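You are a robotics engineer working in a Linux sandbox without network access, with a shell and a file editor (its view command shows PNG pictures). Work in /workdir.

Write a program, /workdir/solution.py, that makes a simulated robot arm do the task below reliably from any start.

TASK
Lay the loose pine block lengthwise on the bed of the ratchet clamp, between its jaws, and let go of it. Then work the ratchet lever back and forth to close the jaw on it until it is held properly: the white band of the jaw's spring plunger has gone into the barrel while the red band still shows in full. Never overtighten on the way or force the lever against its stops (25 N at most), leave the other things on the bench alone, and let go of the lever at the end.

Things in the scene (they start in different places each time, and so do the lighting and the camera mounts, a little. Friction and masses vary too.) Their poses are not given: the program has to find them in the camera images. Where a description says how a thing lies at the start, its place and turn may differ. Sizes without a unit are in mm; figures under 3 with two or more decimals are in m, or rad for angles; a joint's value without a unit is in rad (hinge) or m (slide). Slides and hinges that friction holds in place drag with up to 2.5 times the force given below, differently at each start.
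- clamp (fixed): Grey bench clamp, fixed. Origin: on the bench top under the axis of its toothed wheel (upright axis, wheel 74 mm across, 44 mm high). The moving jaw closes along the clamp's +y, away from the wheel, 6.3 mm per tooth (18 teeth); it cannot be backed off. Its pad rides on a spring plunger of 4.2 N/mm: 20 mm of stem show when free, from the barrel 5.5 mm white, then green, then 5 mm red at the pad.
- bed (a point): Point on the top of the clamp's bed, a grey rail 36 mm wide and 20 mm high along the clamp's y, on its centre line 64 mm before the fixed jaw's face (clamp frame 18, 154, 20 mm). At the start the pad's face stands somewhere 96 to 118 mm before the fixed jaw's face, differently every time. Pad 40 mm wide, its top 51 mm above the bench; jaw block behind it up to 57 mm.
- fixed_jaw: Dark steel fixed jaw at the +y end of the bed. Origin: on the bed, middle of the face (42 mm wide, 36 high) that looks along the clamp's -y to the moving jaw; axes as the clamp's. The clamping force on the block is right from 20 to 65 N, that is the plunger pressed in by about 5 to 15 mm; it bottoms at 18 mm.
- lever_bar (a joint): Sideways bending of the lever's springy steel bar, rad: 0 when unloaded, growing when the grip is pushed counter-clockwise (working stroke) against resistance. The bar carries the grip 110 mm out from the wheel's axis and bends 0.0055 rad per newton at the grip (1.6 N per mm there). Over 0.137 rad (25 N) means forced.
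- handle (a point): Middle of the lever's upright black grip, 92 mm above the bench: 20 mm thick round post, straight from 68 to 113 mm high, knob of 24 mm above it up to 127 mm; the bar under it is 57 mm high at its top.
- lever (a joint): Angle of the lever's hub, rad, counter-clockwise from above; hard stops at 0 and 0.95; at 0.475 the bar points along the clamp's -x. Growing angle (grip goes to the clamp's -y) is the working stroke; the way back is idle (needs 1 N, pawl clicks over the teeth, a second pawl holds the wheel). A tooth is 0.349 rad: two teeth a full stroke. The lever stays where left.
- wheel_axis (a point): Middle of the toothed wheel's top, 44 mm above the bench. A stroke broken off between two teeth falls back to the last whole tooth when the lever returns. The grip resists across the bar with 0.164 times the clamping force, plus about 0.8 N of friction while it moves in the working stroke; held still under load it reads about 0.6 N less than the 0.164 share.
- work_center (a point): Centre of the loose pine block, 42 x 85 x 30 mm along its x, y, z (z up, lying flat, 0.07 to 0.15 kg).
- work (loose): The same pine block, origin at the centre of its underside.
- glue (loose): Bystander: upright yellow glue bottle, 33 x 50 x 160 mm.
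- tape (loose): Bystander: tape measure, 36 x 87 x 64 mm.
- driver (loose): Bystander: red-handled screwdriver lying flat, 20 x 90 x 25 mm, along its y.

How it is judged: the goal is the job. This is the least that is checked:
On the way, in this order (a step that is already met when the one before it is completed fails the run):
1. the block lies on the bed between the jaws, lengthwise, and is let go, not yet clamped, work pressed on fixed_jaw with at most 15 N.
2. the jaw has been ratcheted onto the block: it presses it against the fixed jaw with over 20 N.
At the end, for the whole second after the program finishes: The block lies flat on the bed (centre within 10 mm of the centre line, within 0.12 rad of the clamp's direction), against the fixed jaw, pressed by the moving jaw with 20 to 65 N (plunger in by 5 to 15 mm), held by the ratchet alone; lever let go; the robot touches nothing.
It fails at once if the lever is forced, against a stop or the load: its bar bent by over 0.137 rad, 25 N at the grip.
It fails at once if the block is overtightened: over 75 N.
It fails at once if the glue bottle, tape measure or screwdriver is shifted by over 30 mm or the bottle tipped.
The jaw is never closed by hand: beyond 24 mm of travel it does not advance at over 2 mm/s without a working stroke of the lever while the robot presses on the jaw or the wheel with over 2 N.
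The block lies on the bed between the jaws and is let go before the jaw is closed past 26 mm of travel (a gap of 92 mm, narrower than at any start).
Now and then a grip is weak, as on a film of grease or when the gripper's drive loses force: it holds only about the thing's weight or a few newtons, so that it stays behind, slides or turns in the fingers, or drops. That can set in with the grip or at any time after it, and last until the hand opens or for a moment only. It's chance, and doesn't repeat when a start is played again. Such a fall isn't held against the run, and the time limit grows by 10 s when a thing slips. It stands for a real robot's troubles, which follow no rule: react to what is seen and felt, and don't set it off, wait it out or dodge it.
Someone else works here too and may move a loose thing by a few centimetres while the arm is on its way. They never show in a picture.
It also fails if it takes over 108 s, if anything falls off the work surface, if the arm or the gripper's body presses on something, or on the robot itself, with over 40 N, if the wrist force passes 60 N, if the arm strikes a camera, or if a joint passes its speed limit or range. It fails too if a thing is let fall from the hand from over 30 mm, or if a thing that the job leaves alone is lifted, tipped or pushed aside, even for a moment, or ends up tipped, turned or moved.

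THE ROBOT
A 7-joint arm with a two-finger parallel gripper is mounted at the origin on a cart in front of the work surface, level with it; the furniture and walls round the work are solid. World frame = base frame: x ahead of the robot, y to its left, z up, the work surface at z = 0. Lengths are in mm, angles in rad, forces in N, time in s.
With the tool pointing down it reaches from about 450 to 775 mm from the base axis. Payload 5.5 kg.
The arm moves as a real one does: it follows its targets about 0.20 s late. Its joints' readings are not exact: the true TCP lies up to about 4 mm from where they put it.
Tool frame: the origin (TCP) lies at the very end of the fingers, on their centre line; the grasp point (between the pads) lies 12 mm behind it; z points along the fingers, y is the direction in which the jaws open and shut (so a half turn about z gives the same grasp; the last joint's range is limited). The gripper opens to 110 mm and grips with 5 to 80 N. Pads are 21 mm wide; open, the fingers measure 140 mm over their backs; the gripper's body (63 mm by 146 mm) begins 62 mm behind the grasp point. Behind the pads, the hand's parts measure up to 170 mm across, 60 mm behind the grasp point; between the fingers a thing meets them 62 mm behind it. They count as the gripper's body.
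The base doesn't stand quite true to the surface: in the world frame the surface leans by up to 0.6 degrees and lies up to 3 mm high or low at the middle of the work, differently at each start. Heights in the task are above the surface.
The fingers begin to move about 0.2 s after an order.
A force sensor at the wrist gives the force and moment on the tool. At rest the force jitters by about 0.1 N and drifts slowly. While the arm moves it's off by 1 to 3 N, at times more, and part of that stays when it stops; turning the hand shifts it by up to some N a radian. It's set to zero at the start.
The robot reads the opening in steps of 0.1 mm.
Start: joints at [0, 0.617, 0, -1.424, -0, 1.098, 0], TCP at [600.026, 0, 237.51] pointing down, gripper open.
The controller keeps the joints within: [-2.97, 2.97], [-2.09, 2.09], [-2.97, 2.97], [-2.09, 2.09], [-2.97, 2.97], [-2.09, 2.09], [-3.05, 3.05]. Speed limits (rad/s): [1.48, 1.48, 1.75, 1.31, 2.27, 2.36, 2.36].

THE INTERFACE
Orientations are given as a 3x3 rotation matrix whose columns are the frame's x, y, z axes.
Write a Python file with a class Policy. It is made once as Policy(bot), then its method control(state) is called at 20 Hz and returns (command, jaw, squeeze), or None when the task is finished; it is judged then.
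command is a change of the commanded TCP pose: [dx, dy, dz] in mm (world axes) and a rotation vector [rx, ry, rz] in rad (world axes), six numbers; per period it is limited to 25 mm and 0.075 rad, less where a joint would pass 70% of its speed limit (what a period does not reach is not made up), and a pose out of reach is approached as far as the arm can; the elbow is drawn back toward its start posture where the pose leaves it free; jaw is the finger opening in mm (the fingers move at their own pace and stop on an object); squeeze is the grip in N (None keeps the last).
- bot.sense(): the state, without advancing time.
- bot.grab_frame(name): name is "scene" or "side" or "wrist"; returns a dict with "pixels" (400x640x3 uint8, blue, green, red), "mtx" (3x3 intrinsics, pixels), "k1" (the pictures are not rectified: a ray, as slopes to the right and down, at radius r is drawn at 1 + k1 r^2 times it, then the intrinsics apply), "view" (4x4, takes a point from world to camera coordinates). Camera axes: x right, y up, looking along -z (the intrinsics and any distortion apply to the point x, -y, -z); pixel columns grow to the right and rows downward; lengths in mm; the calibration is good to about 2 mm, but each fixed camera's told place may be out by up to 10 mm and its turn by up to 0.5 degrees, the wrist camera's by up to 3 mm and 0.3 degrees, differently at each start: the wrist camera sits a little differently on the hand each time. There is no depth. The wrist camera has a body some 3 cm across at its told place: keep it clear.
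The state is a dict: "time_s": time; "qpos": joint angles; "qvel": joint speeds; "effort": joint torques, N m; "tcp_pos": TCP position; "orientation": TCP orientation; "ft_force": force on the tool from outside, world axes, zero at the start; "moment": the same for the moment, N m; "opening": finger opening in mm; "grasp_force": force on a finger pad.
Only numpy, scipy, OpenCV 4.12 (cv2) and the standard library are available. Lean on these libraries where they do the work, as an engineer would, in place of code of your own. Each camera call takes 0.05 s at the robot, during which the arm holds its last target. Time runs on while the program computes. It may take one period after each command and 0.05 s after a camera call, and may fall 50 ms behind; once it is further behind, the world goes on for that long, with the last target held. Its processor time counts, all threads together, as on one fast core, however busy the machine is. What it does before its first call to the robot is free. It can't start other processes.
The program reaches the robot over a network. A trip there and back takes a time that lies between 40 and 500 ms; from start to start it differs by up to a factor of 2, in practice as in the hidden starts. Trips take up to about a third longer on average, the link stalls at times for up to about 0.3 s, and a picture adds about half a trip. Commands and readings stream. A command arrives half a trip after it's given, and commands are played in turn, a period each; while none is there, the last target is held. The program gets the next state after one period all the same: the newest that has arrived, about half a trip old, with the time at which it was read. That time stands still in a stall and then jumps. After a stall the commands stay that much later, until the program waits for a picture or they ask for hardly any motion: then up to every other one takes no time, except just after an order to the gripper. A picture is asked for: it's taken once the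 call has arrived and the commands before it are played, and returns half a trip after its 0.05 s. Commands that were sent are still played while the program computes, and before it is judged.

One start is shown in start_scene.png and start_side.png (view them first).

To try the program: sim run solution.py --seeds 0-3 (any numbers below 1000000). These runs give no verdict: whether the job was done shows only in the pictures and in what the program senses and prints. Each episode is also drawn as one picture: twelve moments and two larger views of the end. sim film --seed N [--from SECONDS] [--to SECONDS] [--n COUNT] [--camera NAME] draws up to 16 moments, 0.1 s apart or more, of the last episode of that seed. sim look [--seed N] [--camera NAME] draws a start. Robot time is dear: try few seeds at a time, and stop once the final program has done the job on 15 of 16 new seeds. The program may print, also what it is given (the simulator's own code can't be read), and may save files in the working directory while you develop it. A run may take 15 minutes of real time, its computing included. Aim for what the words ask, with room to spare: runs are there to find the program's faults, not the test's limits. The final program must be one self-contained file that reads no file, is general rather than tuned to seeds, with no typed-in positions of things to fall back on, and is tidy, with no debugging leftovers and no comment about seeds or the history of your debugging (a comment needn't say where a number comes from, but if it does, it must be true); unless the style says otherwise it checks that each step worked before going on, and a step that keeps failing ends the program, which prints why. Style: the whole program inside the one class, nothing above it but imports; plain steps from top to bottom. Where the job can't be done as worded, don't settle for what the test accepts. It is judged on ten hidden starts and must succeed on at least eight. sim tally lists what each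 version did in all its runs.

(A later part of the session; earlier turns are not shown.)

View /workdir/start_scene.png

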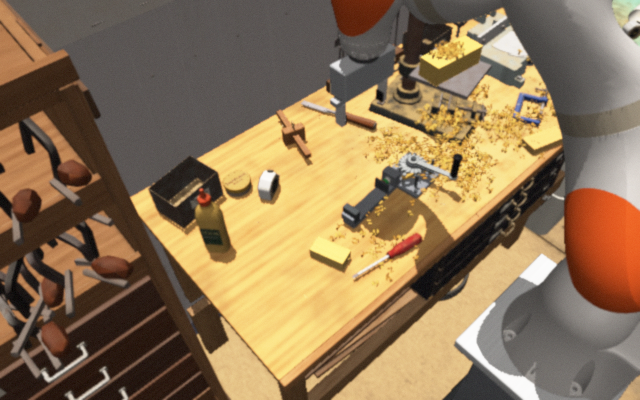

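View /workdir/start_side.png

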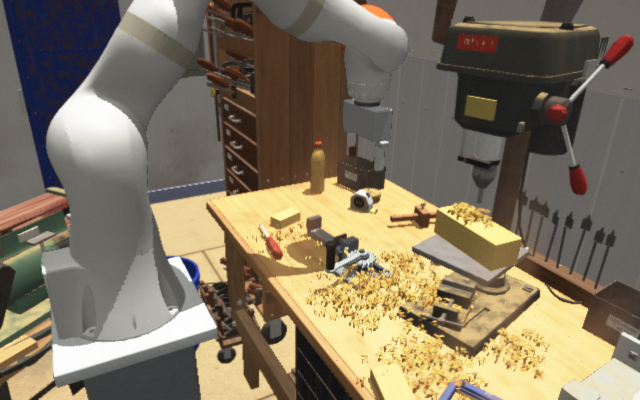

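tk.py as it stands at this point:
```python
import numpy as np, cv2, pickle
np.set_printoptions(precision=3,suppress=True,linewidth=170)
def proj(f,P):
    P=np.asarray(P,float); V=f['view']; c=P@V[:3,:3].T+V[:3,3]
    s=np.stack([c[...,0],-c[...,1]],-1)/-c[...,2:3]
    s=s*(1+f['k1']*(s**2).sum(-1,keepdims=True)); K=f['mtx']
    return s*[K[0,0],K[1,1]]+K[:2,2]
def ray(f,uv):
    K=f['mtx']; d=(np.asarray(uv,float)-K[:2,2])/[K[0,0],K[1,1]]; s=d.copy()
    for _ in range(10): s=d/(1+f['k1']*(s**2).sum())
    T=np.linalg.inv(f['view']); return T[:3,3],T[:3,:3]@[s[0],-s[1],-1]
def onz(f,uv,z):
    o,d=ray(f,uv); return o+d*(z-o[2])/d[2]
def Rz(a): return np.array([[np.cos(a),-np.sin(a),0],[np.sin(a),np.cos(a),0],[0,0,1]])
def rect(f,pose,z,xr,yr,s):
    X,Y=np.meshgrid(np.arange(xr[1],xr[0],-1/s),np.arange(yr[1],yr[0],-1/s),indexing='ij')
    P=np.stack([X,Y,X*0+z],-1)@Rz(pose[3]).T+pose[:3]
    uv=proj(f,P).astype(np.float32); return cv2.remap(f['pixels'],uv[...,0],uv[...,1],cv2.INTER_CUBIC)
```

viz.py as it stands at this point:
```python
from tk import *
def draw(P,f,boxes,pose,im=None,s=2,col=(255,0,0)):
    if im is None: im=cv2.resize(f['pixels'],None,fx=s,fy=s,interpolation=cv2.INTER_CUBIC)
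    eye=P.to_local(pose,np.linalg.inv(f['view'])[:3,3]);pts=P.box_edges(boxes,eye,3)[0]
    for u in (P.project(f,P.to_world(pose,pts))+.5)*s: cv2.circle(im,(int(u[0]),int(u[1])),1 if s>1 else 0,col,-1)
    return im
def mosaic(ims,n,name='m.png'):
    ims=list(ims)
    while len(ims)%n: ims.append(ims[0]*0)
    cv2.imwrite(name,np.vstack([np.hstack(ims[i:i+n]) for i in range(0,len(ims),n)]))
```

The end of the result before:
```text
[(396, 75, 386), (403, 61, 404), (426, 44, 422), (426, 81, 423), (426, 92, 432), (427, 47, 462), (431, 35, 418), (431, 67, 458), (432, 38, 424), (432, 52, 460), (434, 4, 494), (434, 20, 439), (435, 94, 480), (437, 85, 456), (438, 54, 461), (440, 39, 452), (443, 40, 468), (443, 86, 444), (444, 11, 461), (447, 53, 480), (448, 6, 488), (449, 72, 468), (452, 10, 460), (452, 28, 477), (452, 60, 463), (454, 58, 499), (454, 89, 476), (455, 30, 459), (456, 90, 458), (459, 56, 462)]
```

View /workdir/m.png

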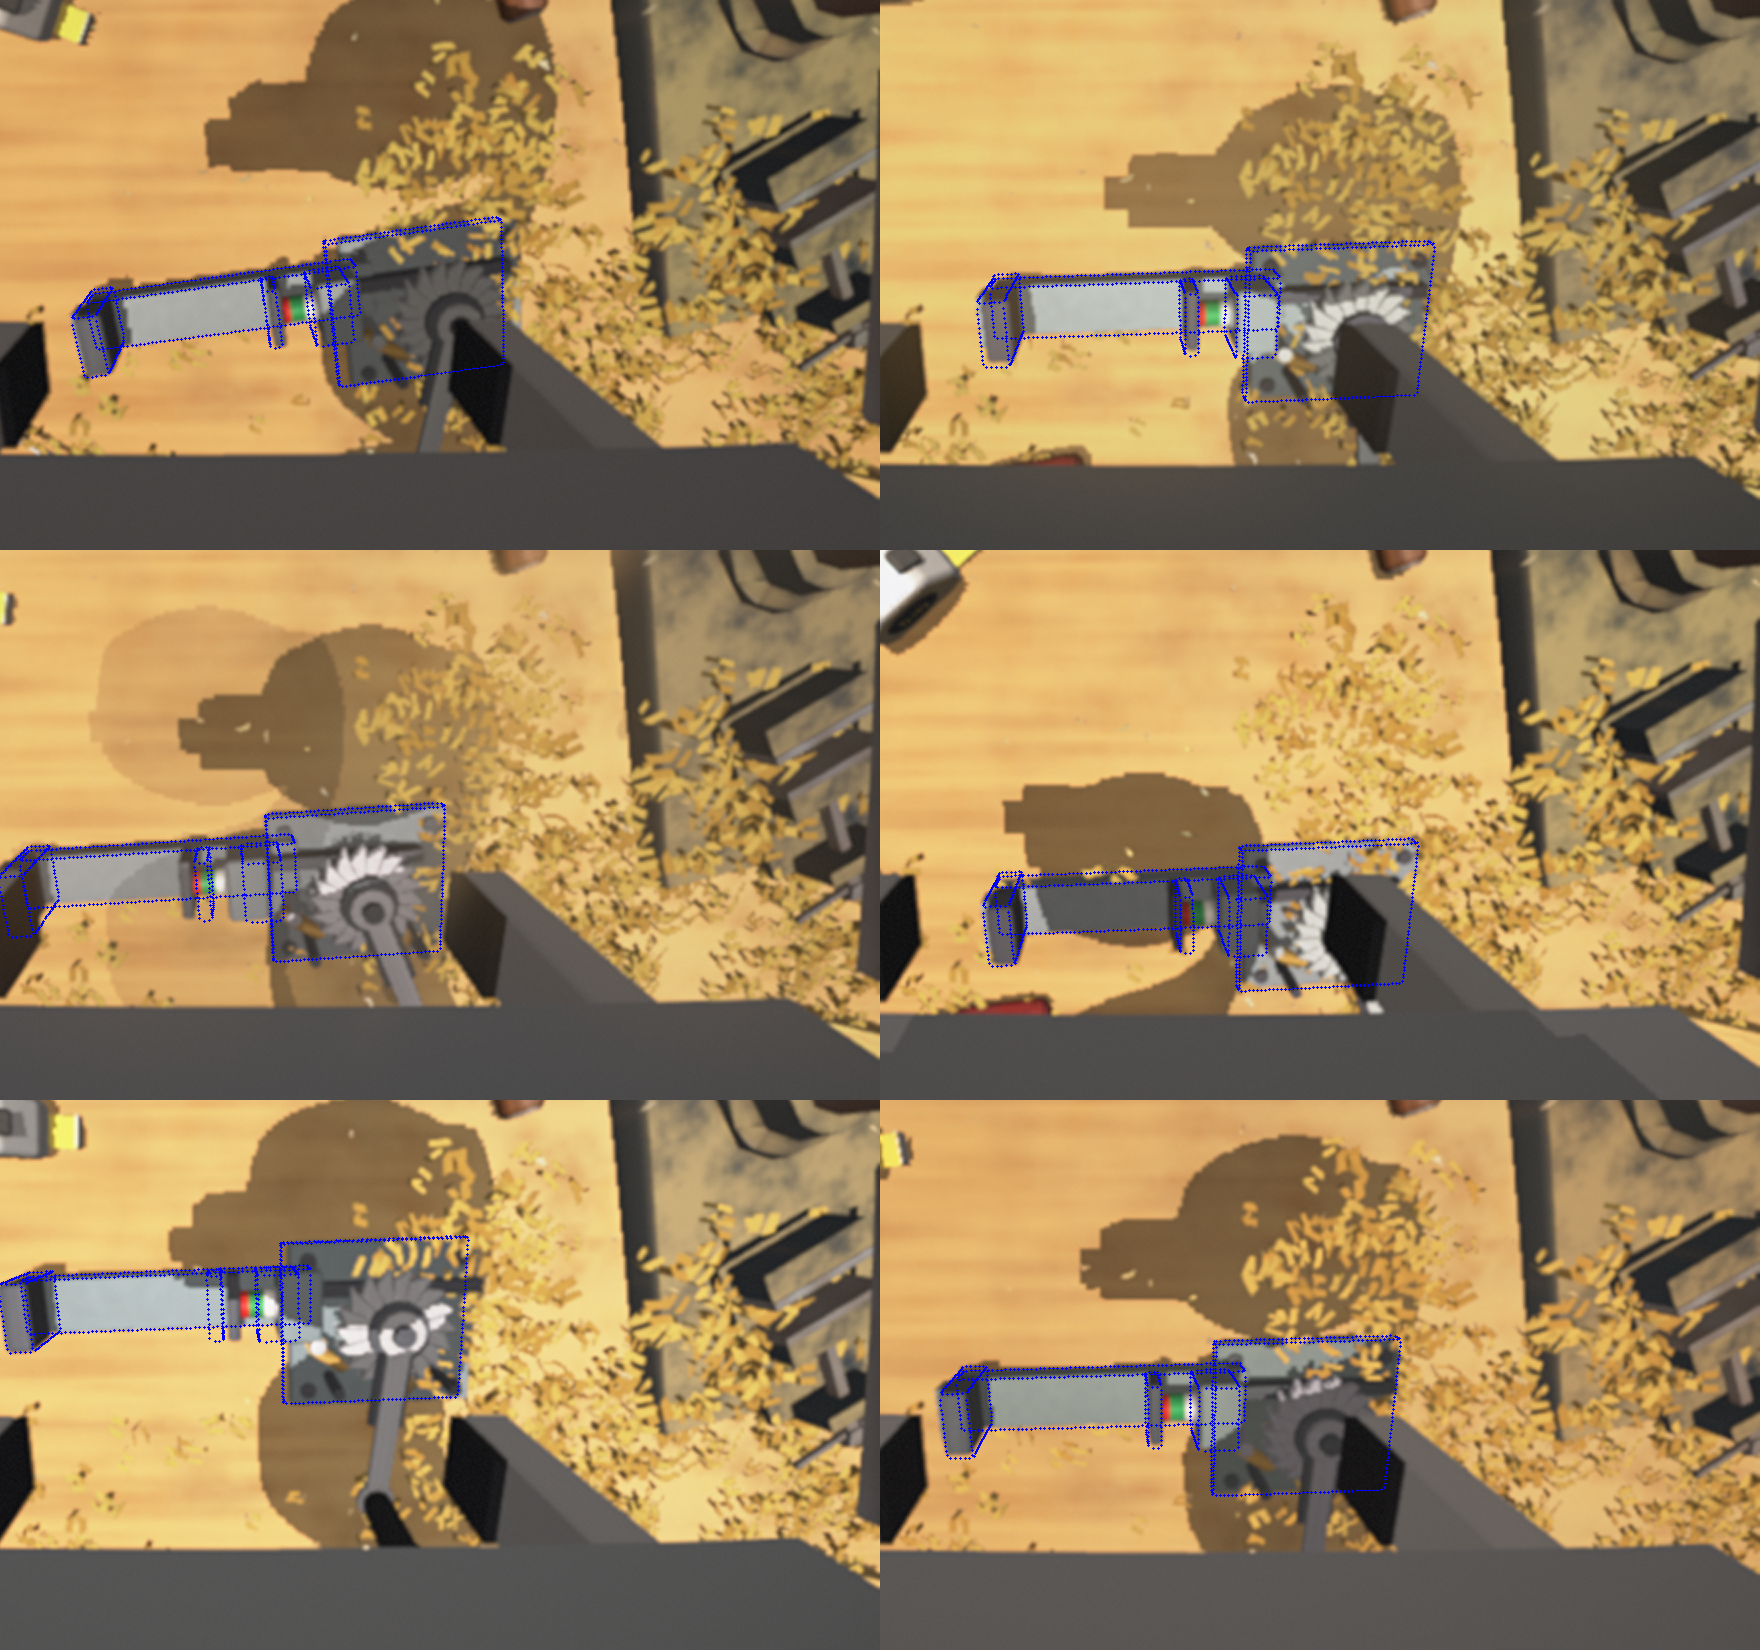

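```bash
cd /workdir; python3 -c "
import pickle,glob,numpy as np
np.set_printoptions(precision=2,suppress=True,linewidth=150)
T=pickle.load(open(sorted(glob.glob('data/run_*'))[-1],'rb'))['trace']
print(T[(T[:,0]>18.3)&(T[:,0]<20.6)][:,[0,3,7,9,10,11,12,13,14]])
print(T[(T[:,0]>11.7)&(T[:,0]<13)][:,[0,3,7,9,10,11,12,13,14]])
"
```

```text
[[18.32 31.96 28.97  0.45 -0.09 -1.06 42.05 14.97  0.  ]
 [18.38 31.03 28.97 -0.12 -0.24 -1.48 42.05 14.98  0.  ]
 [18.43 30.21 28.97 -0.02 -0.36 -1.38 42.05 14.97  0.  ]
 [18.48 29.77 28.97 -0.01 -0.39 -1.66 42.05 14.98  0.  ]
 [18.52 29.44 28.97  0.45 -0.39 -1.36 42.05 14.98  0.  ]
 [18.57 29.23 28.96  0.2  -0.48 -1.59 42.05 14.98  0.  ]
 [18.62 29.09 28.92  0.16 -0.47 -1.46 42.05 14.98  0.  ]
 [18.68 29.03 28.83  0.09 -0.43 -1.47 42.05 14.97  0.  ]
 [18.73 28.98 28.67  0.22 -0.37 -1.54 42.05 14.98  0.  ]
 [18.77 28.96 28.46  0.14 -0.57 -1.45 42.05 14.98  0.  ]
 [18.83 28.94 28.22  0.27 -0.52 -1.52 42.05 14.98  0.  ]
 [18.88 28.93 27.97  0.22 -0.41 -1.53 42.05 14.98  0.  ]
 [18.93 28.92 27.72  0.11 -0.41 -1.37 42.05 14.98  0.  ]
 [18.98 28.88 27.47  0.09 -0.39 -1.35 42.05 14.98  0.  ]
 [19.02 28.83 27.22  0.23 -0.53 -1.29 42.05 14.98  0.  ]
 [19.07 28.71 26.97  0.16 -0.45 -1.43 42.05 14.98  0.  ]
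 [19.13 28.55 26.72  0.13 -0.37 -1.54 42.05 14.98  0.  ]
 [19.18 28.4  26.47  0.06 -0.6  -1.38 42.05 14.98  0.  ]
 [19.23 28.18 26.22 -0.12 -0.7  -1.55 42.05 14.98  0.  ]
 [19.28 27.92 25.97 -0.05 -0.65 -1.3  42.05 14.97  0.  ]
 [19.32 27.73 25.72  0.09 -0.6  -1.35 42.05 14.98  0.  ]
 [19.38 27.49 25.47 -0.04 -0.65 -1.24 42.05 14.98  0.  ]
 [19.43 27.2  25.22 -0.07 -0.64 -1.25 42.05 14.97  0.  ]
 [19.48 26.99 24.97  0.17 -0.58 -1.38 42.05 14.98  0.  ]
 [19.52 26.78 24.72  0.17 -0.71 -1.39 42.05 14.98  0.  ]
 [19.57 26.5  24.47  0.18 -0.48 -1.32 42.05 14.98  0.  ]
 [19.62 26.24 24.22  0.07 -0.52 -1.37 42.05 14.98  0.  ]
 [19.68 26.   23.97  0.15 -0.36 -1.2  42.05 14.98  0.  ]
 [19.73 25.75 23.72  0.12 -0.47 -1.17 42.05 14.98  0.  ]
 [19.77 25.5  23.47  0.19 -0.87 -1.18 42.05 14.98  0.  ]
 [19.82 25.25 23.22  0.37 -0.78 -1.45 42.05 14.98  0.  ]
 [19.88 25.01 22.97  0.21 -0.28 -1.28 42.05 14.98  0.  ]
 [19.93 24.78 25.08 -1.84 -0.93  7.9  42.05 15.    0.  ]
 [19.98 24.73 25.08 -3.31 -1.39 13.62 42.05 15.02 53.  ]
 [20.02 24.69 25.08 -4.5  -1.8  19.17 42.05 15.03 53.  ]
 [20.08 24.63 25.08 -6.19 -2.4  26.63 42.05 15.04 53.  ]
 [20.12 24.6  25.08 -7.36 -3.01 31.87 42.05 15.05 53.  ]
 [20.18 24.51 25.08 -6.48 -2.78 27.92 42.05 15.09 53.  ]
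 [20.23 24.59 25.08 -2.58 -1.3  14.9  42.05 15.02 53.  ]
 [20.27 24.66 25.08  1.19 -0.09  4.36 42.05 14.99 53.  ]
 [20.32 24.71 25.08  0.3  -0.19  0.12 42.05 14.98 53.  ]
 [20.38 24.75 25.08 -0.33 -0.41 -0.02 44.95  0.   53.  ]
 [20.43 24.87 25.08 -0.16 -0.45 -0.07 50.17  0.   53.  ]
 [20.47 24.95 25.08 -0.03 -0.44 -0.06 51.91  0.   53.  ]
 [20.52 25.01 25.44  0.01 -0.27  0.04 52.63  0.   53.  ]
 [20.57 25.04 27.   -0.04 -0.47 -0.1  52.92  0.   53.  ]]
[[11.73  9.28  3.91  0.12 -0.18 -0.62 70.03  0.   70.  ]
 [11.78  8.07  3.91 -0.32 -0.76 -0.52 70.03  0.   70.  ]
 [11.82  6.8   3.91 -0.05 -0.45 -0.81 70.03  0.   70.  ]
 [11.88  5.8   3.91  0.22 -0.27 -0.37 70.03  0.   70.  ]
 [11.93  5.09  3.91  0.17 -0.37 -0.27 70.03  0.   70.  ]
 [11.97  4.63  3.91  0.   -0.3  -0.56 70.03  0.   70.  ]
 [12.03  4.34  3.91 -0.04 -0.53 -0.35 70.03  0.   70.  ]
 [12.08  4.15  3.91 -0.11 -0.42 -0.16 70.03  0.    0.  ]
 [12.12  4.06  3.91 -0.09 -0.46 -0.07 70.03  0.    0.  ]
 [12.18  4.    3.91  0.05 -0.42 -0.03 70.03  0.    0.  ]
 [12.22  3.96  3.91 -0.1  -0.42 -0.06 70.03  0.    0.  ]
 [12.28  3.95  3.91 -0.01 -0.45 -0.11 70.03  0.    0.  ]
 [12.32  3.92  3.91  0.08 -0.48 -0.21 70.03  0.    0.  ]
 [12.38  3.92  3.91  0.   -0.44 -0.18 70.03  0.    0.  ]
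 [12.43  3.91  3.91  0.01 -0.45 -0.21 70.03  0.    0.  ]
 [12.47  3.91  3.91 -0.05 -0.51 -0.17 66.99  0.    0.  ]
 [12.53  3.91  3.91 -0.08 -0.39 -0.18 50.17  0.    0.  ]
 [12.57  3.93  3.91  0.04 -0.43  0.89 42.05 14.98  0.  ]
 [12.63  3.93  3.91 -0.27 -0.55  0.73 42.05 14.98  0.  ]
 [12.68  3.92  3.91 -0.15 -0.59  0.62 42.05 14.98  0.  ]
 [12.72  3.92  4.29 -0.2  -0.6   0.65 42.05 14.98  0.  ]
 [12.78  3.93  5.94 -0.12 -0.61  0.69 42.05 14.98  0.  ]
 [12.82  3.93  9.55 -0.15 -0.61  0.69 42.05 14.98  0.  ]
 [12.88  3.92 15.12 -0.17 -0.57  0.52 42.05 14.98  0.  ]
 [12.93  3.92 21.94 -0.23 -0.65  0.57 42.05 14.98  0.  ]
 [12.98  3.93 29.16  0.1  -0.48 -0.1  42.05 14.98  0.  ]]
```

```bash
cd /workdir; cat > solution.py <<'E'
import itertools

import cv2
import numpy as np
from scipy.ndimage import map_coordinates
from scipy.optimize import least_squares
from scipy.spatial.transform import Rotation


class Policy:
    """Lays the pine block in the ratchet clamp and ratchets the jaw onto it.

    Units are mm, rad, N and s. A thing's pose is (x, y, z, yaw, pitch, roll), the hand's is
    (x, y, z, yaw, lean), and a box is (low corner, high corner). Steps that take time are
    generators yielding one command a period; a RuntimeError ends the program.
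    """

    PERIOD = 0.05

    # The clamp, in its own frame.
    BED_X, BED_TOP, FIXED_FACE = 18.0, 20.0, 218.0
    STEM_TOP, GREEN_TO_PAD_FACE, STEM_BELOW_RED = 45.0, 13.0, 15.0
    TOOTH_TRAVEL, TOOTH_ANGLE = 6.3, 0.349
    LEVER_LENGTH, LEVER_MIDDLE = 110.0, 0.475
    STROKE_START, STROKE_END = 0.04, 0.915      # a two-tooth stroke, short of both stops
    BEND_PER_PRESS = 0.0055 * 0.164 * 4.2       # of the lever's bar, per mm of plunger
    LEAST_PRESS = 6.0                           # aimed for; the most is one tooth more
    LEVER_FORCE_LIMIT = 13.0

    # The block.
    WIDTH, LENGTH, HEIGHT = 42.0, 85.0, 30.0

    # The hand and arm.
    FULL_OPEN, FINGER_THICK, CAMERA_AHEAD = 110.0, 15.0, 64.0
    FIRM, LIGHT = 15.0, 8.0                     # squeezes; a light grip yields on contact
    INNER_REACH, OUTER_REACH, WRIST_TO_TIP = 430.0, 790.0, 284.0

    # Heights of the fingertips above the bench.
    CLEAR_HEIGHT, CARRY_HEIGHT, LEVER_GRIP_HEIGHT, BLOCK_GRIP_HEIGHT = 180.0, 100.0, 77.0, 9.0

    # What the edge fit looks for: outlines of boxes in one cue, and level rings (radius, z).
    # It skips the outline wherever one of the `cover` boxes is in the line of sight.
    BLOCK = dict(cue="pine", spacing=2.5,
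                 boxes=[((-WIDTH / 2, -LENGTH / 2, 0), (WIDTH / 2, LENGTH / 2, HEIGHT))])
    CLAMP = dict(cue="metal", spacing=3.0, rings=[(7, 60)],
                 boxes=[((-60, -62, 0), (52, 62, 10)), ((0, 44, 0), (36, 234, BED_TOP)),
                        ((-3, FIXED_FACE, 0), (39, 234, 56))],
                 cover=[((-125, -62, 50), (-30, 62, 60)), ((-4, 45, 20), (40, 124, 57)),
                        ((-62, -64, 0), (54, -58, 11))])
    BAR = dict(cue="metal", spacing=2.0, boxes=[((-98, -7, 52), (-66, 7, 57))],
               cover=[((-110, -6, 51), (-55, 6, 58))])
    FINGERTIPS = dict(cue="metal", spacing=1.5, cover=[((-11, -90, -60), (11, 90, -26))],
                      boxes=[((-10.5, 55, -26), (10.5, 70, 0)), ((-10.5, -70, -26), (10.5, -55, 0))])

    def __init__(self, bot):
        cv2.setNumThreads(1)
        self.bot = bot
        self.state = self.target = None
        self.jaw, self.squeeze = self.FULL_OPEN, self.FIRM
        self.lens_shift = np.zeros(3)
        self.clamp = self.block = self.lever = self.bottles = None
        self.pad_face = self.free_green = None
        self.steps = self.job()

    def control(self, state):
        self.state = state
        try:
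            return next(self.steps, None)
        except RuntimeError as reason:
            self.say(f"giving up: {reason}")
            return None

    def say(self, text):
        print(f"{self.state['time_s']:5.1f} s  {text}")

    # ------------------------------------------------------------------ the job

    def job(self):
        yield from self.survey()
        frame = yield from self.load_block()
        yield from self.tighten(frame)

    def survey(self):
        """Find the clamp with its gap and lever, and roughly the bottle and the block."""
        self.target = self.hand()
        scene, first = self.picture("scene"), self.picture()
        self.clamp = self.fit_clamp([first], self.spot_clamp(first), 0, (14, 8, 4))
        second = yield from self.look_at_clamp()
        self.calibrate_wrist_camera([first, second])
        self.clamp = self.fit_clamp([second], self.clamp, 0, (10, 5))
        self.clamp = self.fit_clamp([first, second], self.clamp, 4, (4, 3, 2, 2))
        self.pad_face, self.free_green = self.read_plunger(second)
        self.lever = self.read_lever(second)
        self.search_bench(scene)
        self.say(f"clamp found, gap {self.FIXED_FACE - self.pad_face:.1f} mm")

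    def load_block(self):
        """Get the block onto the bed. Returns the picture that shows it there."""
        for _ in range(6):
            grip = yield from self.pick_block()
            if grip == "ends":
                yield from self.shift_block()
            elif grip == "sides" and (yield from self.place_block()):
                frame = yield from self.look_at_clamp()
                if self.is_seated(frame):
                    self.say("the block lies on the bed")
                    return frame
                self.say("the block does not lie right")
        raise RuntimeError("the block would not go onto the bed")

    def tighten(self, frame):
        """Ratchet, let go and look at the plunger's bands, until the white one is gone."""
        for _ in range(5):
            yield from self.ratchet()
            frame = yield from self.look_at_clamp()
            self.pad_face, green = self.read_plunger(frame)
            self.lever = self.read_lever(frame)
            if not self.is_seated(frame):
                raise RuntimeError("the block no longer lies right on the bed")
            if green < 0.5:
                raise RuntimeError("no green shows: the clamp is too tight")
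            if green < self.free_green - 1.0:
                self.say(f"done: plunger in by about {self.STEM_BELOW_RED - green:.1f} mm")
                return
            self.say("the white band still shows")
        raise RuntimeError("the jaw would not tighten")

    # ------------------------------------------------------------------ handling the block

    def pick_block(self):
        """Grip the block. Returns by what it is held, "sides" or "ends", or None."""
        high = yield from self.look_at_block()
        grip, spot, yaw, self.jaw = self.plan_grip(high)
        middle = self.middle(self.block)
        yield from self.move(spot=spot, yaw=yaw)
        if not (yield from self.lower(middle[2] + 32, speed=130, force=8)):
            self.say("something is in the way above the block")
            return None

        low = self.picture()
        pose, _ = self.fit([high, low], self.BLOCK, self.block, (4, 4, 2, 0.05, 0, 0), (6, 3, 2))
        if self.fit([low], self.BLOCK, pose, (0.3, 0.3, 0, 0, 0, 0), (3,))[1] < 0.5:
            self.say("the block is not where it was")
            return None
        self.block = pose
        shift = np.clip(self.middle(pose) - middle, -4, 4)
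        yield from self.move(spot=spot + shift[:2], wait=False)
        height = middle[2] + shift[2] - self.HEIGHT / 2 + self.BLOCK_GRIP_HEIGHT
        lies_flat = not pose[4:].any()
        if not (yield from self.lower(height, speed=35 if lies_flat else 4, force=5)) and lies_flat:
            self.say("something is in the way beside the block")
            return None

        self.squeeze = self.FIRM
        yield from self.set_jaw(0)
        if not self.holds(self.WIDTH if grip == "sides" else self.LENGTH):
            self.say(f"bad grip on the block, opening {self.state['opening']:.0f} mm")
            yield from self.let_go()
            return None
        return grip

    def shift_block(self):
        """Move the block, held by its ends, to where its sides can be gripped."""
        self.say("moving the block to a freer place")
        rest = self.target[2]
        if (yield from self.carry(self.free_spot, rest + 12, self.target[3], self.LENGTH)):
            yield from self.set_down(rest)

    def place_block(self):
        """Lay the held block between the jaws. Says whether it was let go there."""
        origin = self.target.copy()
        seat, yaw = self.seat(), self.clamp[3] - np.pi / 2
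        ahead = (self.middle(self.block)[:2] - origin[:2]) @ self.heading(origin[3])
        spot = seat[:2] - ahead * self.heading(yaw)
        path = np.linspace(origin[:2], spot, 30)
        tight = any(np.linalg.norm(path - place, axis=1).min() < radius + 75
                    for place, radius in self.tall_things())
        height = self.clamp[2] + (self.CLEAR_HEIGHT if tight else self.CARRY_HEIGHT)
        if not (yield from self.carry(spot, height, yaw, self.WIDTH)):
            return False

        held = np.r_[seat[:2], height - self.BLOCK_GRIP_HEIGHT, seat[3:]]
        held, match = self.fit([self.picture()], self.BLOCK, held, (6, 6, 4, 0.03, 0.15, 0),
                               (10, 5, 2, 2))
        if match < 0.6 or abs(held[4]) > 0.08:
            self.say("the block has slid or turned in the fingers: putting it back")
            if (yield from self.carry(origin[:2], height, origin[3], self.WIDTH)):
                yield from self.set_down(origin[2])
            return False

        rest = self.target[:3] + seat[:3] - held[:3]
        if not (yield from self.carry(rest[:2], rest[2] + 44, yaw, self.WIDTH, rise_first=False)):
            return False
        yield from self.set_down(rest[2])
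        return True

    def carry(self, spot, height, yaw, width, rise_first=True):
        """Carry the block there. If it is lost on the way, note where and return False."""
        def lost():
            return self.state["opening"] < width - 5

        arrived = not rise_first or (yield from self.move(height=height, stop=lost, wait=False))
        arrived = arrived and (yield from self.move(spot, height, yaw, stop=lost))
        if not arrived:
            self.say("the block has slipped out")
            self.block[:2] = self.state["tcp_pos"][:2]
            yield from self.move()
        return arrived

    def set_down(self, rest):
        """Lower the block until it touches, expected with the fingertips at `rest`; let go."""
        width, self.squeeze = self.state["opening"], self.LIGHT

        def lost():
            return self.state["opening"] < width - 3

        if (yield from self.lower(rest + 2.5, speed=30, force=8, stop=lost)):
            yield from self.lower(rest - 4, speed=2.5, force=2.5, stop=lost)
        self.block[:2] = self.target[:2]
        yield from self.let_go()

    def let_go(self):
        """Open the fingers a little and rise clear."""
        yield from self.set_jaw(min(self.state["opening"] + 12, self.FULL_OPEN))
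        yield from self.rise()

    def holds(self, width):
        return abs(self.state["opening"] - width) < 4 and self.state["grasp_force"] > self.FIRM / 2

    def plan_grip(self, frame):
        """The grip with the most room: (grip, spot, yaw, opening). The ends are a last resort."""
        middle, options = self.middle(self.block), []
        for grip, turn, shifts, openings, cost in (
                ("sides", np.pi / 2, (0, -9, 9, -18, 18), (72, 63, 54), 0),
                ("ends", 0, (0, -6, 6), (106,), 45)):
            for yaw, shift, opening in itertools.product(self.grip_yaws(turn), shifts, openings):
                spot = middle[:2] + shift * self.heading(yaw)
                room = self.room(spot, yaw, opening)
                clutter = self.clutter(frame, spot, yaw, 14, opening / 2 - 1, opening / 2 + 19)
                total = (cost + max(22 - room, 0) ** 2 / 5 + min(400 * clutter, 40) + abs(shift) / 2
                         + (openings[0] - opening) / 3 + abs(yaw - self.clamp[3] + np.pi / 2))
                options.append((total, room, grip, spot, yaw, opening))
        _, room, grip, spot, yaw, opening = min(options, key=lambda option: option[0])
        if room < 0:
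            raise RuntimeError("the hand has no room to reach the block")
        if grip == "ends":
            self.free_spot = self.plan_shift(frame, spot, yaw)
        return grip, spot, yaw, opening

    def plan_shift(self, frame, start, yaw):
        """A bare spot close by, on the way to the clamp, with room for a grip on the sides."""
        def cost(spot):
            path = np.linspace(start, spot, 5)[1:]
            passing = min(self.room(p, yaw, self.FULL_OPEN) for p in path)
            there = max(self.room(spot, yaw + turn, 72) for turn in (-np.pi / 2, np.pi / 2))
            clutter = max(self.clutter(frame, p, yaw, 30, 0, 70) for p in path)
            clutter += self.clutter(frame, spot, yaw, 55, 0, 45)
            return (max(15 - passing, 0) ** 2 + max(30 - there, 0) ** 2 / 5 + 2000 * clutter
                    + np.linalg.norm(spot - self.seat()[:2]) / 10 + np.linalg.norm(spot - start) / 5)

        return min((start + way * self.heading(angle) for way in (25, 45, 65)
                    for angle in np.arange(0, 2 * np.pi, np.pi / 8)), key=cost)

    def grip_yaws(self, turn):
        """The yaws, within the last joint's range, that put the hand at this turn to the block."""
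        yaws = (self.block[3] + turn) % np.pi + np.array([-np.pi, 0])
        return yaws[(yaws > -2.4) & (yaws < 2.6)]

    def tall_things(self):
        """Place and radius of what stands higher than the gripper's body at the bench."""
        return [(place, 27) for place in self.bottles] + [(self.lever_grip(self.lever)[:2], 14)]

    def room(self, spot, yaw, opening):
        """How far the gripper's body and the wrist camera stay from the tall things."""
        body = np.array([32, max(73, opening / 2 + 30)])
        gaps = []
        for place, radius in self.tall_things():
            seen = self.to_local(np.r_[spot, 0, yaw, 0, 0], np.r_[place, 0])[:2]
            gaps.append(np.linalg.norm(np.maximum(np.abs(seen) - body, 0)) - radius)
            gaps.append(np.linalg.norm(seen - (self.CAMERA_AHEAD, 0)) - 22 - radius)
        return min(gaps)

    def clutter(self, frame, spot, yaw, half_length, inner, outer):
        """The share that is not bare wood of two strips on the bench, one each side of the hand."""
        x, y = np.meshgrid(np.arange(-half_length, half_length + 1, 2), np.arange(inner, outer, 2))
        strips = [np.stack([x, side * y, np.full(x.shape, 10)], -1) for side in (-1, 1)]
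        points = self.to_world(np.r_[spot, self.clamp[2], yaw, 0, 0], strips)
        return self.sample(frame["foreign"], self.project(frame, points)).mean()

    def middle(self, block):
        return self.to_world(block, (0, 0, self.HEIGHT / 2))

    def seat(self):
        """The block's pose on the bed, midway between the jaws."""
        place = (self.BED_X, (self.pad_face + self.FIXED_FACE) / 2, self.BED_TOP)
        return np.r_[self.to_world(self.clamp, place), self.clamp[3:]]

    # ------------------------------------------------------------------ working the lever

    def ratchet(self):
        """Grip the lever, stroke it until the plunger should be in far enough, and let go."""
        grip = self.lever_grip(self.lever)
        yield from self.travel(grip[:2], grip[3], 60, lean=grip[4])
        if not (yield from self.lower(grip[2], speed=80, force=6)):
            raise RuntimeError("something is in the way of the lever's grip")
        self.squeeze = self.FIRM
        yield from self.set_jaw(0)

        # `press` is how far the plunger is in; while the pad is free, minus its gap to the block.
        touch = self.FIXED_FACE - self.LENGTH
        press = min(self.pad_face - touch, 0)
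        going = yield from self.swing(self.STROKE_START)
        for _ in range(6):
            teeth = 2 if press < self.LEAST_PRESS - self.TOOTH_TRAVEL - 1.5 else 1
            press += teeth * self.TOOTH_TRAVEL
            end = self.STROKE_END if teeth == 2 else self.STROKE_END - self.TOOTH_ANGLE + 0.02
            going = going and (yield from self.swing(end + self.BEND_PER_PRESS * max(press, 0)))
            going = going and (yield from self.swing(self.STROKE_START))
            if not going:
                self.say("the lever slipped or resisted: letting go to look")
                break
            pad_face, _ = self.read_plunger(self.picture())
            if pad_face < touch - 2.5:
                press = pad_face - touch
            self.say(f"stroke of {teeth}: pad {pad_face:.2f} plunger at {press:+.1f} mm")
            if press > self.LEAST_PRESS - 1.5:
                break
        yield from self.set_jaw(60)
        yield from self.rise()

    def swing(self, angle):
        """Take the held lever to this angle. Returns False if it slips or resists too much."""
        def trouble():
            force = np.linalg.norm(self.state["ft_force"][:2])
            return force > self.LEVER_FORCE_LIMIT or not 16 < self.state["opening"] < 26

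        angles = self.lever + (angle - self.lever) * self.ramp(abs(angle - self.lever) / 0.6)
        self.lever = angle
        return (yield from self.follow([self.lever_grip(a) for a in angles], trouble))

    def lever_grip(self, angle):
        """The hand's pose on the lever. Near the robot it leans, to keep the wrist in reach."""
        nearest = np.linalg.norm(self.clamp[:2]) - self.LEVER_LENGTH
        lean = max(self.INNER_REACH - nearest, 0) / self.WRIST_TO_TIP * 1.2
        yaw = self.clamp[3] + angle - self.LEVER_MIDDLE
        spot = self.clamp[:2] - (self.LEVER_LENGTH + 12 * lean) * self.heading(yaw)
        return np.r_[spot, self.clamp[2] + self.LEVER_GRIP_HEIGHT, yaw, lean]

    # ------------------------------------------------------------------ moving the hand

    def hand(self):
        """The hand's measured pose. At yaw 0 its camera is on the +x side."""
        _, across, fingers = self.state["orientation"].T
        yaw = np.arctan2(-across[0], across[1])
        return np.r_[self.state["tcp_pos"], yaw, np.arcsin(-fingers[:2] @ self.heading(yaw))]

    def heading(self, yaw):
        return np.array([np.cos(yaw), np.sin(yaw)])

    def command(self, target):
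        old, new = (Rotation.from_euler("ZY", pose[3:]) for pose in (self.target, target))
        step = np.r_[target[:3] - self.target[:3], (new * old.inv()).as_rotvec()]
        self.target = np.array(target)
        return step, self.jaw, self.squeeze

    def ramp(self, seconds):
        """Shares of a way done after each period, at a speed that swells and fades smoothly."""
        count = max(int(np.ceil(seconds / self.PERIOD)), 1)
        speeds = np.convolve(np.ones(count), np.hanning(np.clip(count // 2, 2, 7) + 2)[1:-1])
        return np.cumsum(speeds) / speeds.sum()

    def follow(self, path, stop=None, wait=True):
        """Pass through the poses and come to rest. Returns False as soon as `stop` says so."""
        for pose in path:
            if stop and stop():
                return False
            yield self.command(pose)
        for _ in range(40 if wait else 0):
            if stop and stop():
                return False
            off = np.linalg.norm((self.hand() - self.target) * (1, 1, 1, 150, 150))
            if off < 0.4 + np.linalg.norm(self.state["ft_force"]) / 8:
                return True
            yield self.command(self.target)
        if wait:
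            self.say("the arm fell short of its target")
            self.target = self.hand()
        return True

    def move(self, spot=None, height=None, yaw=None, lean=None, speed=200, stop=None, wait=True):
        """Move in a line; what is not given stays as it is."""
        goal = self.target.copy()
        for part, value in ((slice(0, 2), spot), (2, height), (3, yaw), (4, lean)):
            if value is not None:
                goal[part] = value
        way = goal - self.target
        seconds = max(np.linalg.norm(way[:3]) / speed, abs(way[3]) / 1.1, abs(way[4]) / 0.4)
        return (yield from self.follow(self.target + np.outer(self.ramp(seconds), way), stop, wait))

    def rise(self):
        clear = self.clamp[2] + self.CLEAR_HEIGHT
        if self.target[2] < clear - 2:
            yield from self.move(height=clear, wait=False)

    def travel(self, spot, yaw, opening, lean=0.0):
        """Go up clear of everything on the bench, then across, staying within reach."""
        yield from self.rise()
        self.jaw = opening
        if lean == 0:
            spot = spot * max((self.INNER_REACH - 10) / np.linalg.norm(spot), 1)
        yield from self.move(spot, self.clamp[2] + self.CLEAR_HEIGHT, yaw, lean)

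    def lower(self, height, speed, force, stop=None):
        """Go straight down. On meeting this force, stay where it was met and return False."""
        rest = self.state["ft_force"][2]

        def met():
            return self.state["ft_force"][2] - rest > force or bool(stop and stop())

        if (yield from self.move(height=height, speed=speed, stop=met)):
            return True
        back = self.target.copy()
        back[2] = self.state["tcp_pos"][2] + 0.2
        yield from self.follow([back] * 6)
        return False

    def set_jaw(self, opening):
        """Order the fingers and wait until they have moved and stopped."""
        self.jaw = opening
        before, seen = self.state["opening"], []
        for _ in range(40):
            yield self.command(self.target)
            now, gap = self.state["time_s"], self.state["opening"]
            seen.append((now, gap))
            earlier = [g for t, g in seen if t <= now - 0.14]
            stopped = earlier and abs(gap - earlier[-1]) < 0.6 and abs(gap - before) > 3
            if stopped or abs(gap - opening) < 1.5:
                return

    # ------------------------------------------------------------------ finding things

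    def look_at_clamp(self):
        """A wrist picture from above the plunger, with the whole clamp in view."""
        spot = self.to_world(self.clamp, (-95, 108, 0))[:2]
        yield from self.travel(spot, self.clamp[3], self.FULL_OPEN)
        return self.picture()

    def look_at_block(self):
        """Find the block anew and return a wrist picture from right above it."""
        for _ in range(4):
            yaw = min(self.grip_yaws(np.pi / 2), key=lambda y: abs(y - self.clamp[3] + np.pi / 2))
            aim = self.block[:2].copy()
            yield from self.travel(aim - 30 * self.heading(yaw), yaw, self.FULL_OPEN)
            frame = self.picture()
            pose = self.see_block(frame, aim, 150, anyhow=True)
            if pose is None:
                self.say("the block is not under the hand: searching the bench")
                yield from self.look_at_clamp()
                self.search_bench(self.picture("scene"))
                continue
            self.block = pose
            self.bottles += self.spot_bottles(frame)
            if np.linalg.norm(pose[:2] - aim) < 55:
                return frame
        raise RuntimeError("the block cannot be found lying flat")

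    def search_bench(self, scene):
        """Rough places of the block and the bottle, with the camera lined up on the clamp."""
        seen, match = self.fit([scene], self.CLAMP, self.clamp, (20, 20, 0, 0, 0, 0), (14, 7, 3, 2))
        if match > 0.3:
            scene["view"][:3, 3] += scene["view"][:3, :3] @ (seen - self.clamp)[:3]
        self.bottles = self.spot_bottles(scene)
        self.block = self.see_block(scene, (self.INNER_REACH + 70, 0), 520)
        if self.block is None:
            raise RuntimeError("no block on the bench")

    def see_block(self, frame, centre, radius, anyhow=False):
        """The block's pose, or None: flat on the bench or, if `anyhow`, on the bed or leaning."""
        ways = [(0, (8, 8, 0, 0.2, 0, 0), 0), (self.BED_TOP, (8, 8, 0, 0.2, 0, 0), 0.02),
                (12, (10, 10, 10, 0.2, 0.3, 0.3), 0.12)]
        best, best_merit = None, 0.65
        for base, slack, doubt in ways if anyhow else ways[:1]:
            for rough, score in self.spot_blocks(frame, centre, radius, self.clamp[2] + base):
                reaches = (8, 4, 2, 2) if slack[2] else (4, 2, 2)
                pose, match = self.fit([frame], self.BLOCK, rough, slack, reaches)
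                if match + score - doubt > best_merit:
                    best, best_merit = pose, match + score - doubt
            if best_merit > 0.9:
                break
        self.say(f"merit {best_merit:.2f} {None if best is None else best.round(2).tolist()}")
        return best

    def spot_blocks(self, frame, centre, radius, base):
        """Rough poses, with scores, of the three yellowest block-sized rectangles in reach."""
        step = 3.0
        grid = np.arange(-radius, radius + 1, step)
        x, y = np.meshgrid(centre[0] + grid, centre[1] + grid)
        top = np.stack([x, y, np.full_like(x, base + self.HEIGHT)], -1)
        plan = cv2.remap(frame["pine"], self.project(frame, top).astype(np.float32), None,
                         cv2.INTER_LINEAR, borderValue=-0.2)
        plain = np.maximum(plan, -0.02)
        shape, pivot = plan.shape, (len(grid) - 1) / 2
        wide, long = int(self.WIDTH / step / 2), int(self.LENGTH / step / 2)
        face = (2 * wide - 1, 2 * long - 1)
        best, best_yaw = np.full(shape, -1, np.float32), np.zeros(shape)
        for degrees in range(0, 180, 6):
            turn = cv2.getRotationMatrix2D((pivot, pivot), degrees, 1)
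            turned = cv2.warpAffine(plan, turn, shape, borderValue=-0.2)
            inside = cv2.blur(turned, face)
            spread = np.sqrt(np.abs(cv2.blur(turned ** 2, face) - inside ** 2))
            turned = cv2.warpAffine(plain, turn, shape)
            side, end = cv2.blur(turned, (3, face[1])), cv2.blur(turned, (face[0], 3))
            around = np.array([np.roll(side, s * (wide + 3), 1) for s in (-1, 1)]
                              + [np.roll(end, s * (long + 3), 0) for s in (-1, 1)])
            rise = np.minimum(inside - around, 0.12)
            score = cv2.warpAffine(rise.mean(0) + rise.min(0) - spread, turn, shape, borderValue=-1,
                                   flags=cv2.INTER_LINEAR | cv2.WARP_INVERSE_MAP)
            best_yaw[score > best] = np.radians(degrees)
            best = np.maximum(best, score)
        reach = np.hypot(x, y)
        best[(reach < self.INNER_REACH - 30) | (reach > self.OUTER_REACH)] = -1
        found = []
        while len(found) < 3 and best.max() > 0.01:
            k = np.unravel_index(best.argmax(), shape)
            found.append((np.array([x[k], y[k], base, best_yaw[k], 0, 0]), best[k]))
            best[np.hypot(x - x[k], y - y[k]) < 50] = -1
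        return found

    def is_seated(self, frame):
        """Whether the block lies level and lengthwise on the bed, between the jaws."""
        pose, match = self.fit([frame], self.BLOCK, self.seat(), (8, 8, 0, 0.1, 0.1, 0),
                               (12, 6, 3, 2))
        x, y, _ = self.to_local(self.seat(), self.middle(pose))
        play = (self.FIXED_FACE - self.pad_face - self.LENGTH) / 2
        self.say(f"seat {x:.1f} {y:.1f} play {play:.1f} yaw {pose[3]-self.clamp[3]:.3f} pitch {pose[4]:.3f} match {match:.2f}")
        return (match > 0.55 and abs(x) < 8 and abs(y) < play + 3
                and abs(pose[3] - self.clamp[3]) < 0.1 and abs(pose[4]) < 0.15)

    def spot_bottles(self, frame):
        """Where the glue bottle may stand: under each orange-red spot of its cap's size."""
        blue, green, red = cv2.split(frame["colour"])
        spots = ((red > 2 * green) & (green > 1.5 * blue) & (red > 60)).astype(np.uint8)
        _, _, stats, centres = cv2.connectedComponentsWithStats(spots)
        eye, places = np.linalg.inv(frame["view"])[:3, 3], []
        for centre, area in zip(centres[1:], stats[1:, cv2.CC_STAT_AREA]):
            cap = self.on_plane(frame, centre, self.clamp[2] + 143)
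            depth = (cap - eye) @ -frame["view"][2, :3]
            if 120 < area * (depth / frame["mtx"][0, 0]) ** 2 < 1200:
                places.append(cap[:2])
        return places

    def spot_clamp(self, frame):
        """Rough pose of the clamp: the grey outline that fits best round a green spot."""
        blue, green, red = cv2.split(frame["colour"])
        spots = ((green - np.maximum(red, blue)) / (green + 20) > 0.12).astype(np.uint8)
        _, _, stats, centres = cv2.connectedComponentsWithStats(spots)
        along, band = np.arange(125, 215, 10), np.array([self.BED_X, 93, 0])
        grey = [(x, y, 20) for x in (8, 28) for y in along]
        grey += [(x, y, 10) for x in (-45, -20, 10, 40) for y in (-40, 0, 45)]
        wood = [(x, y, 10) for x in (-14, 50) for y in along]
        yaws = np.arange(-np.pi, np.pi, 0.02)
        turns = Rotation.from_euler("z", yaws).as_matrix()
        points = (np.array(grey + wood) - band) @ turns.transpose(0, 2, 1)
        best, pose = 0.1, None
        for centre in centres[1:][stats[1:, cv2.CC_STAT_AREA] >= 8]:
            stem = self.on_plane(frame, centre, self.STEM_TOP) * (1, 1, 0)
            metal = self.sample(frame["metal"], self.project(frame, points + stem))
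            score = metal[:, :len(grey)].mean(1) - metal[:, len(grey):].mean(1)
            k = np.convolve(score, np.hanning(9), "same").argmax()
            if score[k] > best:
                best, pose = score[k], np.r_[stem - turns[k] @ band, yaws[k], 0, 0]
        if pose is None:
            raise RuntimeError("no clamp in the wrist picture")
        return pose

    def fit_clamp(self, frames, pose, height_slack, reaches):
        pose, match = self.fit(frames, self.CLAMP, pose, (20, 20, height_slack, 0.2, 0, 0), reaches)
        if match < 0.3:
            raise RuntimeError("the clamp's outline does not fit the picture")
        return pose

    def read_plunger(self, frame):
        """The y of the pad's face in the clamp's frame, and the length of green that shows."""
        y = np.arange(60, 140, 0.1)
        lines = [np.c_[np.full_like(y, self.BED_X + dx), y, np.full_like(y, self.STEM_TOP - 0.3)]
                 for dx in (-3, -1.5, 0, 1.5, 3)]
        uv = self.project(frame, self.to_world(self.clamp, lines))
        blue, green, red = (self.sample(c, uv).mean(0) for c in cv2.split(frame["colour"]))
        redness, greenness = red - green, green - (red + blue) / 2
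        reddest = 150 + np.argmax((redness - green + blue)[150:])
        if redness[reddest] < 0.4 * red[reddest]:
            raise RuntimeError("the plunger's red band is not in the picture")
        greenest = reddest - 120 + np.argmin(redness[reddest - 120:reddest])
        rise = slice(greenest, reddest + 1)
        border = np.interp((redness[greenest] + redness[reddest]) / 2,
                           np.maximum.accumulate(redness[rise]), y[rise])
        faded = np.flatnonzero(greenness[:greenest] < greenness[greenest] / 2)
        shows = greenness[greenest] > 0.08 * green[greenest] and len(faded)
        return border + self.GREEN_TO_PAD_FACE, border - y[faded[-1]] if shows else 0.0

    def read_lever(self, frame):
        """The lever's angle, from the outline of its bar."""
        turns = np.arange(-self.LEVER_MIDDLE - 0.05, self.LEVER_MIDDLE + 0.05, 0.01)
        points = np.array([(-r, y, 55) for y in (-4, 4, -11, 11) for r in range(68, 98, 3)])
        points = points @ Rotation.from_euler("z", -turns).as_matrix()
        metal = self.sample(frame["metal"], self.project(frame, self.to_world(self.clamp, points)))
        on, beside = np.split(metal, 2, axis=1)
        rough = self.clamp + (0, 0, 0, turns[np.argmax(on.mean(1) - beside.mean(1))], 0, 0)
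        pose, match = self.fit([frame], self.BAR, rough, (0, 0, 0, 0.1, 0, 0), (3, 2))
        if match < 0.3:
            raise RuntimeError("the lever is not in the picture")
        return pose[3] - self.clamp[3] + self.LEVER_MIDDLE

    def calibrate_wrist_camera(self, frames):
        """Correct the wrist camera's told place from where the open fingertips appear."""
        in_tool = [dict(frame, view=frame["view"] @ frame["tool"], tool=None) for frame in frames]
        offset, match = self.fit(in_tool, self.FINGERTIPS, np.zeros(6), (4, 4, 4, 0, 0, 0),
                                 (13, 5, 2))
        if match < 0.3:
            raise RuntimeError("the fingertips are not where the wrist camera should see them")
        self.lens_shift = in_tool[0]["view"][:3, :3] @ offset[:3]
        for frame in frames:
            frame["view"][:3, 3] += self.lens_shift

    # ------------------------------------------------------------------ pictures and geometry

    def picture(self, camera="wrist"):
        frame = dict(self.bot.grab_frame(camera), tool=None)
        frame["view"] = np.array(frame["view"], float)
        if camera == "wrist":
            frame["view"][:3, 3] += self.lens_shift
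            frame["tool"] = np.eye(4)
            frame["tool"][:3] = np.c_[self.state["orientation"], self.state["tcp_pos"]]
            frame["opening"] = self.state["opening"]
        return self.add_cues(frame)

    def add_cues(self, frame):
        """Images that shadows hardly change: `metal` is high on grey, `pine` on the block."""
        frame["colour"] = frame["pixels"].astype(np.float32)
        blue, green, red = cv2.split(cv2.GaussianBlur(frame["colour"], (0, 0), 0.6) + 5)
        warmth, yellow = (red - blue) / (red + blue), np.log(green / red)
        frame["light"] = np.log(green)
        frame["metal"] = -np.clip(warmth, 0, 0.4)
        frame["foreign"] = ((warmth < 0.2) | (yellow < -0.65)).astype(np.float32)

        # Red clips in strong light, so yellowness is taken against wood of the same brightness.
        wood = (warmth > 0.25) & (red > 60)
        reds, yellows = red[wood][::5], yellow[wood][::5]
        dim, lit = np.percentile(reds, (2, 90))
        usual = [np.median(yellows[reds <= max(0.8 * lit, dim)]),
                 np.median(yellows[reds >= 0.9 * lit])]
        yellow -= np.interp(red, (0.6 * lit, lit), usual).astype(np.float32)
        frame["pine"] = np.maximum(yellow - 6 * np.maximum(0.22 - warmth, 0), -0.2)
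        return frame

    def fit(self, frames, model, start, slack, reaches):
        """Fit a model to the edges in the frames, searching each of `reaches` pixels in turn.

        `slack` says how far each part of the pose may be off (0: it is held). Returns the pose
        and the share of the model's visible edges that the pictures bear out.
        """
        pose, slack = np.array(start, float), np.array(slack, float)
        free = slack > 0

        def misses(change):
            pose[free] = start[free] + change * slack[free]
            return np.concatenate([
                ((self.project(frame, self.to_world(pose, points)) - found) * normals).sum(1)
                for frame, (points, found, normals, _) in zip(frames, edges)])

        change = np.zeros(free.sum())
        for reach in reaches:
            edges = [self.find_edges(frame, model, pose, reach) for frame in frames]
            change = least_squares(lambda c: np.r_[misses(c), np.tile(c / 4, 8)], change,
                                   loss="cauchy", f_scale=reach / 4, ftol=1e-4, max_nfev=20).x
            missed = misses(change)
        return pose, np.sum(np.abs(missed) < 1.2) / max(sum(e[3] for e in edges), 20)

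    def find_edges(self, frame, model, pose, reach):
        """Points on the model's edges, each with the picture's edge that is found across it."""
        eye = self.to_local(pose, np.linalg.inv(frame["view"])[:3, 3])
        points, tangents, outward, inner = self.model_edges(model, eye)
        world = self.to_world(pose, points)
        uv = self.project(frame, world)
        keep = inner | ~self.pierces(eye, points + outward, model["boxes"] + model.get("cover", []))
        keep &= np.all((uv > reach + 2) & (uv < np.array([638, 398]) - reach), axis=1)
        keep &= ~self.behind_hand(frame, world)
        points, uv, inner = points[keep], uv[keep], inner[keep]
        along = self.project(frame, self.to_world(pose, points + tangents[keep])) - uv
        out = self.project(frame, self.to_world(pose, points + outward[keep])) - uv
        normals = along[:, ::-1] * (1, -1) / np.linalg.norm(along, axis=1, keepdims=True)
        normals *= np.sign((normals * out).sum(1, keepdims=True))

        # An outline is a fall of the cue going outward; an inner edge is a step in brightness.
        offsets = np.arange(-reach - 1, reach + 1.1, 0.25)
        lines = uv[:, None] + normals[:, None] * offsets[:, None]
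        cue, light = self.sample(frame[model["cue"]], lines), self.sample(frame["light"], lines)
        step = np.where(inner[:, None], np.abs(light[:, :-8] - light[:, 8:]) / 3,
                        cue[:, :-8] - cue[:, 8:])
        offsets = offsets[4:-4]
        k = (step * (1 - 0.3 * (offsets / reach) ** 2)).argmax(1)
        peak = step[np.arange(len(k)), k]
        weight = np.maximum(step - peak[:, None] / 2, 1e-9) * (np.abs(offsets - offsets[k, None]) < 1.6)
        found = uv + normals * (weight @ offsets / weight.sum(1))[:, None]
        good = peak > (0.08 if model["cue"] == "metal" else 0.02)
        return points[good], found[good], normals[good], len(points)

    def model_edges(self, model, eye):
        """Points on the edges that face the eye, their tangents, outward steps, and if inner."""
        rows = []
        for box, a, i, j in itertools.product(np.array(model["boxes"]), range(3), (0, 1), (0, 1)):
            b, c = (a + 1) % 3, (a + 2) % 3
            corner, outward = np.zeros(3), np.zeros(3)
            corner[[b, c]], outward[[b, c]] = (box[i, b], box[j, c]), (2 * i - 1, 2 * j - 1)
            faces = np.sum((eye - corner) * outward > 0)
            if faces == 1 or (faces == 2 and model["cue"] == "pine"):
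                run = np.arange(box[0, a] + 2, box[1, a] - 1.9, model["spacing"])
                row = np.tile(np.r_[corner, np.eye(3)[a], outward, faces == 2], (len(run), 1))
                row[:, a] = run
                rows.extend(row)
        for (radius, z), turn in itertools.product(model.get("rings", []), np.arange(0, 6.28, 0.2)):
            c, s = self.heading(turn)
            rows.append((radius * c, radius * s, z, -s, c, 0, c, s, 0, True))
        rows = np.array(rows)
        return rows[:, :3], rows[:, 3:6], rows[:, 6:9], rows[:, 9] > 0

    def pierces(self, eye, points, boxes):
        """Whether the line of sight through each point passes through any of the boxes."""
        cuts = (np.array(boxes) - eye) / (points - eye + 1e-9)[:, None, None]
        return np.any(cuts.min(2).max(2) < cuts.max(2).min(2), axis=1)

    def behind_hand(self, frame, points):
        """Whether the fingers or the gripper's body cover each point in a wrist picture."""
        if frame["tool"] is None:
            return np.zeros(len(points), bool)
        half, into_tool = frame["opening"] / 2 - 1.5, np.linalg.inv(frame["tool"])
        hand = [((-13, half, -80), (13, half + 22, 1)), ((-13, -half - 22, -80), (13, -half, 1)),
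                ((-22, -90, -140), (34, 90, -72))]
        eye = (into_tool @ np.linalg.inv(frame["view"]))[:3, 3]
        return self.pierces(eye, points @ into_tool[:3, :3].T + into_tool[:3, 3], hand)

    def project(self, frame, points):
        seen = points @ frame["view"][:3, :3].T + frame["view"][:3, 3]
        slope = seen[..., :2] * (1, -1) / -seen[..., 2:]
        slope = slope * (1 + frame["k1"] * np.minimum((slope ** 2).sum(-1, keepdims=True), 3))
        return slope * np.diag(frame["mtx"])[:2] + frame["mtx"][:2, 2]

    def on_plane(self, frame, pixel, height):
        """The world point at this height that a pixel shows."""
        right, down = cv2.undistortPoints(np.array([[pixel]], float), frame["mtx"],
                                          np.array([frame["k1"], 0, 0, 0]))[0, 0]
        camera = np.linalg.inv(frame["view"])
        ray = camera[:3, :3] @ (right, -down, -1)
        return camera[:3, 3] + ray * (height - camera[2, 3]) / ray[2]

    def sample(self, image, uv):
        return map_coordinates(image, [uv[..., 1], uv[..., 0]], order=1, mode="nearest")

    def to_world(self, pose, points):
        return np.asarray(points) @ Rotation.from_euler("ZXY", pose[3:]).as_matrix().T + pose[:3]

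    def to_local(self, pose, points):
        return (np.asarray(points) - pose[:3]) @ Rotation.from_euler("ZXY", pose[3:]).as_matrix()
E
cat > viz.py <<'E'
from tk import *
import glob
def draw(P,f,model,pose,im=None,s=2,col=(255,0,0)):
    if im is None: im=cv2.resize(f['pixels'],None,fx=s,fy=s,interpolation=cv2.INTER_CUBIC)
    pts,found,_,_=P.find_edges(f,model,pose,3)
    for u in (P.project(f,P.to_world(pose,pts))+.5)*s: cv2.circle(im,(int(u[0]),int(u[1])),1 if s>1 else 0,col,-1)
    for u in (found+.5)*s: cv2.circle(im,(int(u[0]),int(u[1])),0,(0,0,255),-1)
    return im
def mosaic(ims,n,name='m.png'):
    ims=list(ims)
    while len(ims)%n: ims.append(ims[0]*0)
    cv2.imwrite(name,np.vstack([np.hstack(ims[i:i+n]) for i in range(0,len(ims),n)]))
def load(i):
    from solution import Policy
    D=pickle.load(open(sorted(glob.glob('data/run_*'))[i],'rb'));P=Policy(None);P.state={'time_s':0};P.clamp=D['clamp']
    for f in D['frames']:
        if f['name']=='wrist' and not f['shift'].any(): f['view'][:3,3]+=D['shift']
        P.add_cues(f)
    return P,D
E
cat > t7.py <<'E'
from viz import *
from solution import Policy
import time
F=pickle.load(open('data/probe.pkl','rb'));ref=F[2]
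T=np.eye(4);T[:3]=np.c_[ref['st']['orientation'],ref['st']['tcp_pos']]
S={f['seed']:f for f in pickle.load(open('data/scenes.pkl','rb'))};ims=[]
for s in range(4,100):
    P=Policy(None);P.state={'time_s':s};log=[];P.say=log.append
    f=P.add_cues(dict(ref,pixels=cv2.imread(f'looks/wrist_{s}.png'),view=ref['view'].copy(),tool=T,opening=110))
    try:
        c0=P.spot_clamp(f);c1,m1=P.fit([f],P.CLAMP,c0,(20,20,0,.2,0,0),(14,8,4));P.calibrate_wrist_camera([f]);P.clamp=P.fit_clamp([f],P.fit_clamp([f],c1,0,(10,5)),4,(4,3,2,2))
        sc=P.add_cues(dict(S[s],tool=None,view=S[s]['view'].copy()));seen,m=P.fit([sc],P.CLAMP,P.clamp,(20,20,0,0,0,0),(14,7,3,2))
        t=time.process_time();P.search_bench(sc);t=time.process_time()-t
        print(s,round(m1,2),P.clamp[:4],'reg',(seen-P.clamp)[:2].round(),round(m,2),log,[b.round().tolist() for b in P.bottles if b[1]<550],round(t,2))
        ims.append(draw(P,sc,P.CLAMP,P.clamp,draw(P,sc,P.BLOCK,P.block,None,1),1)[120:380,170:500])
    except Exception as e: print(s,'ERR',e)
mosaic(ims[48:],6)
E
python3 t7.py
```

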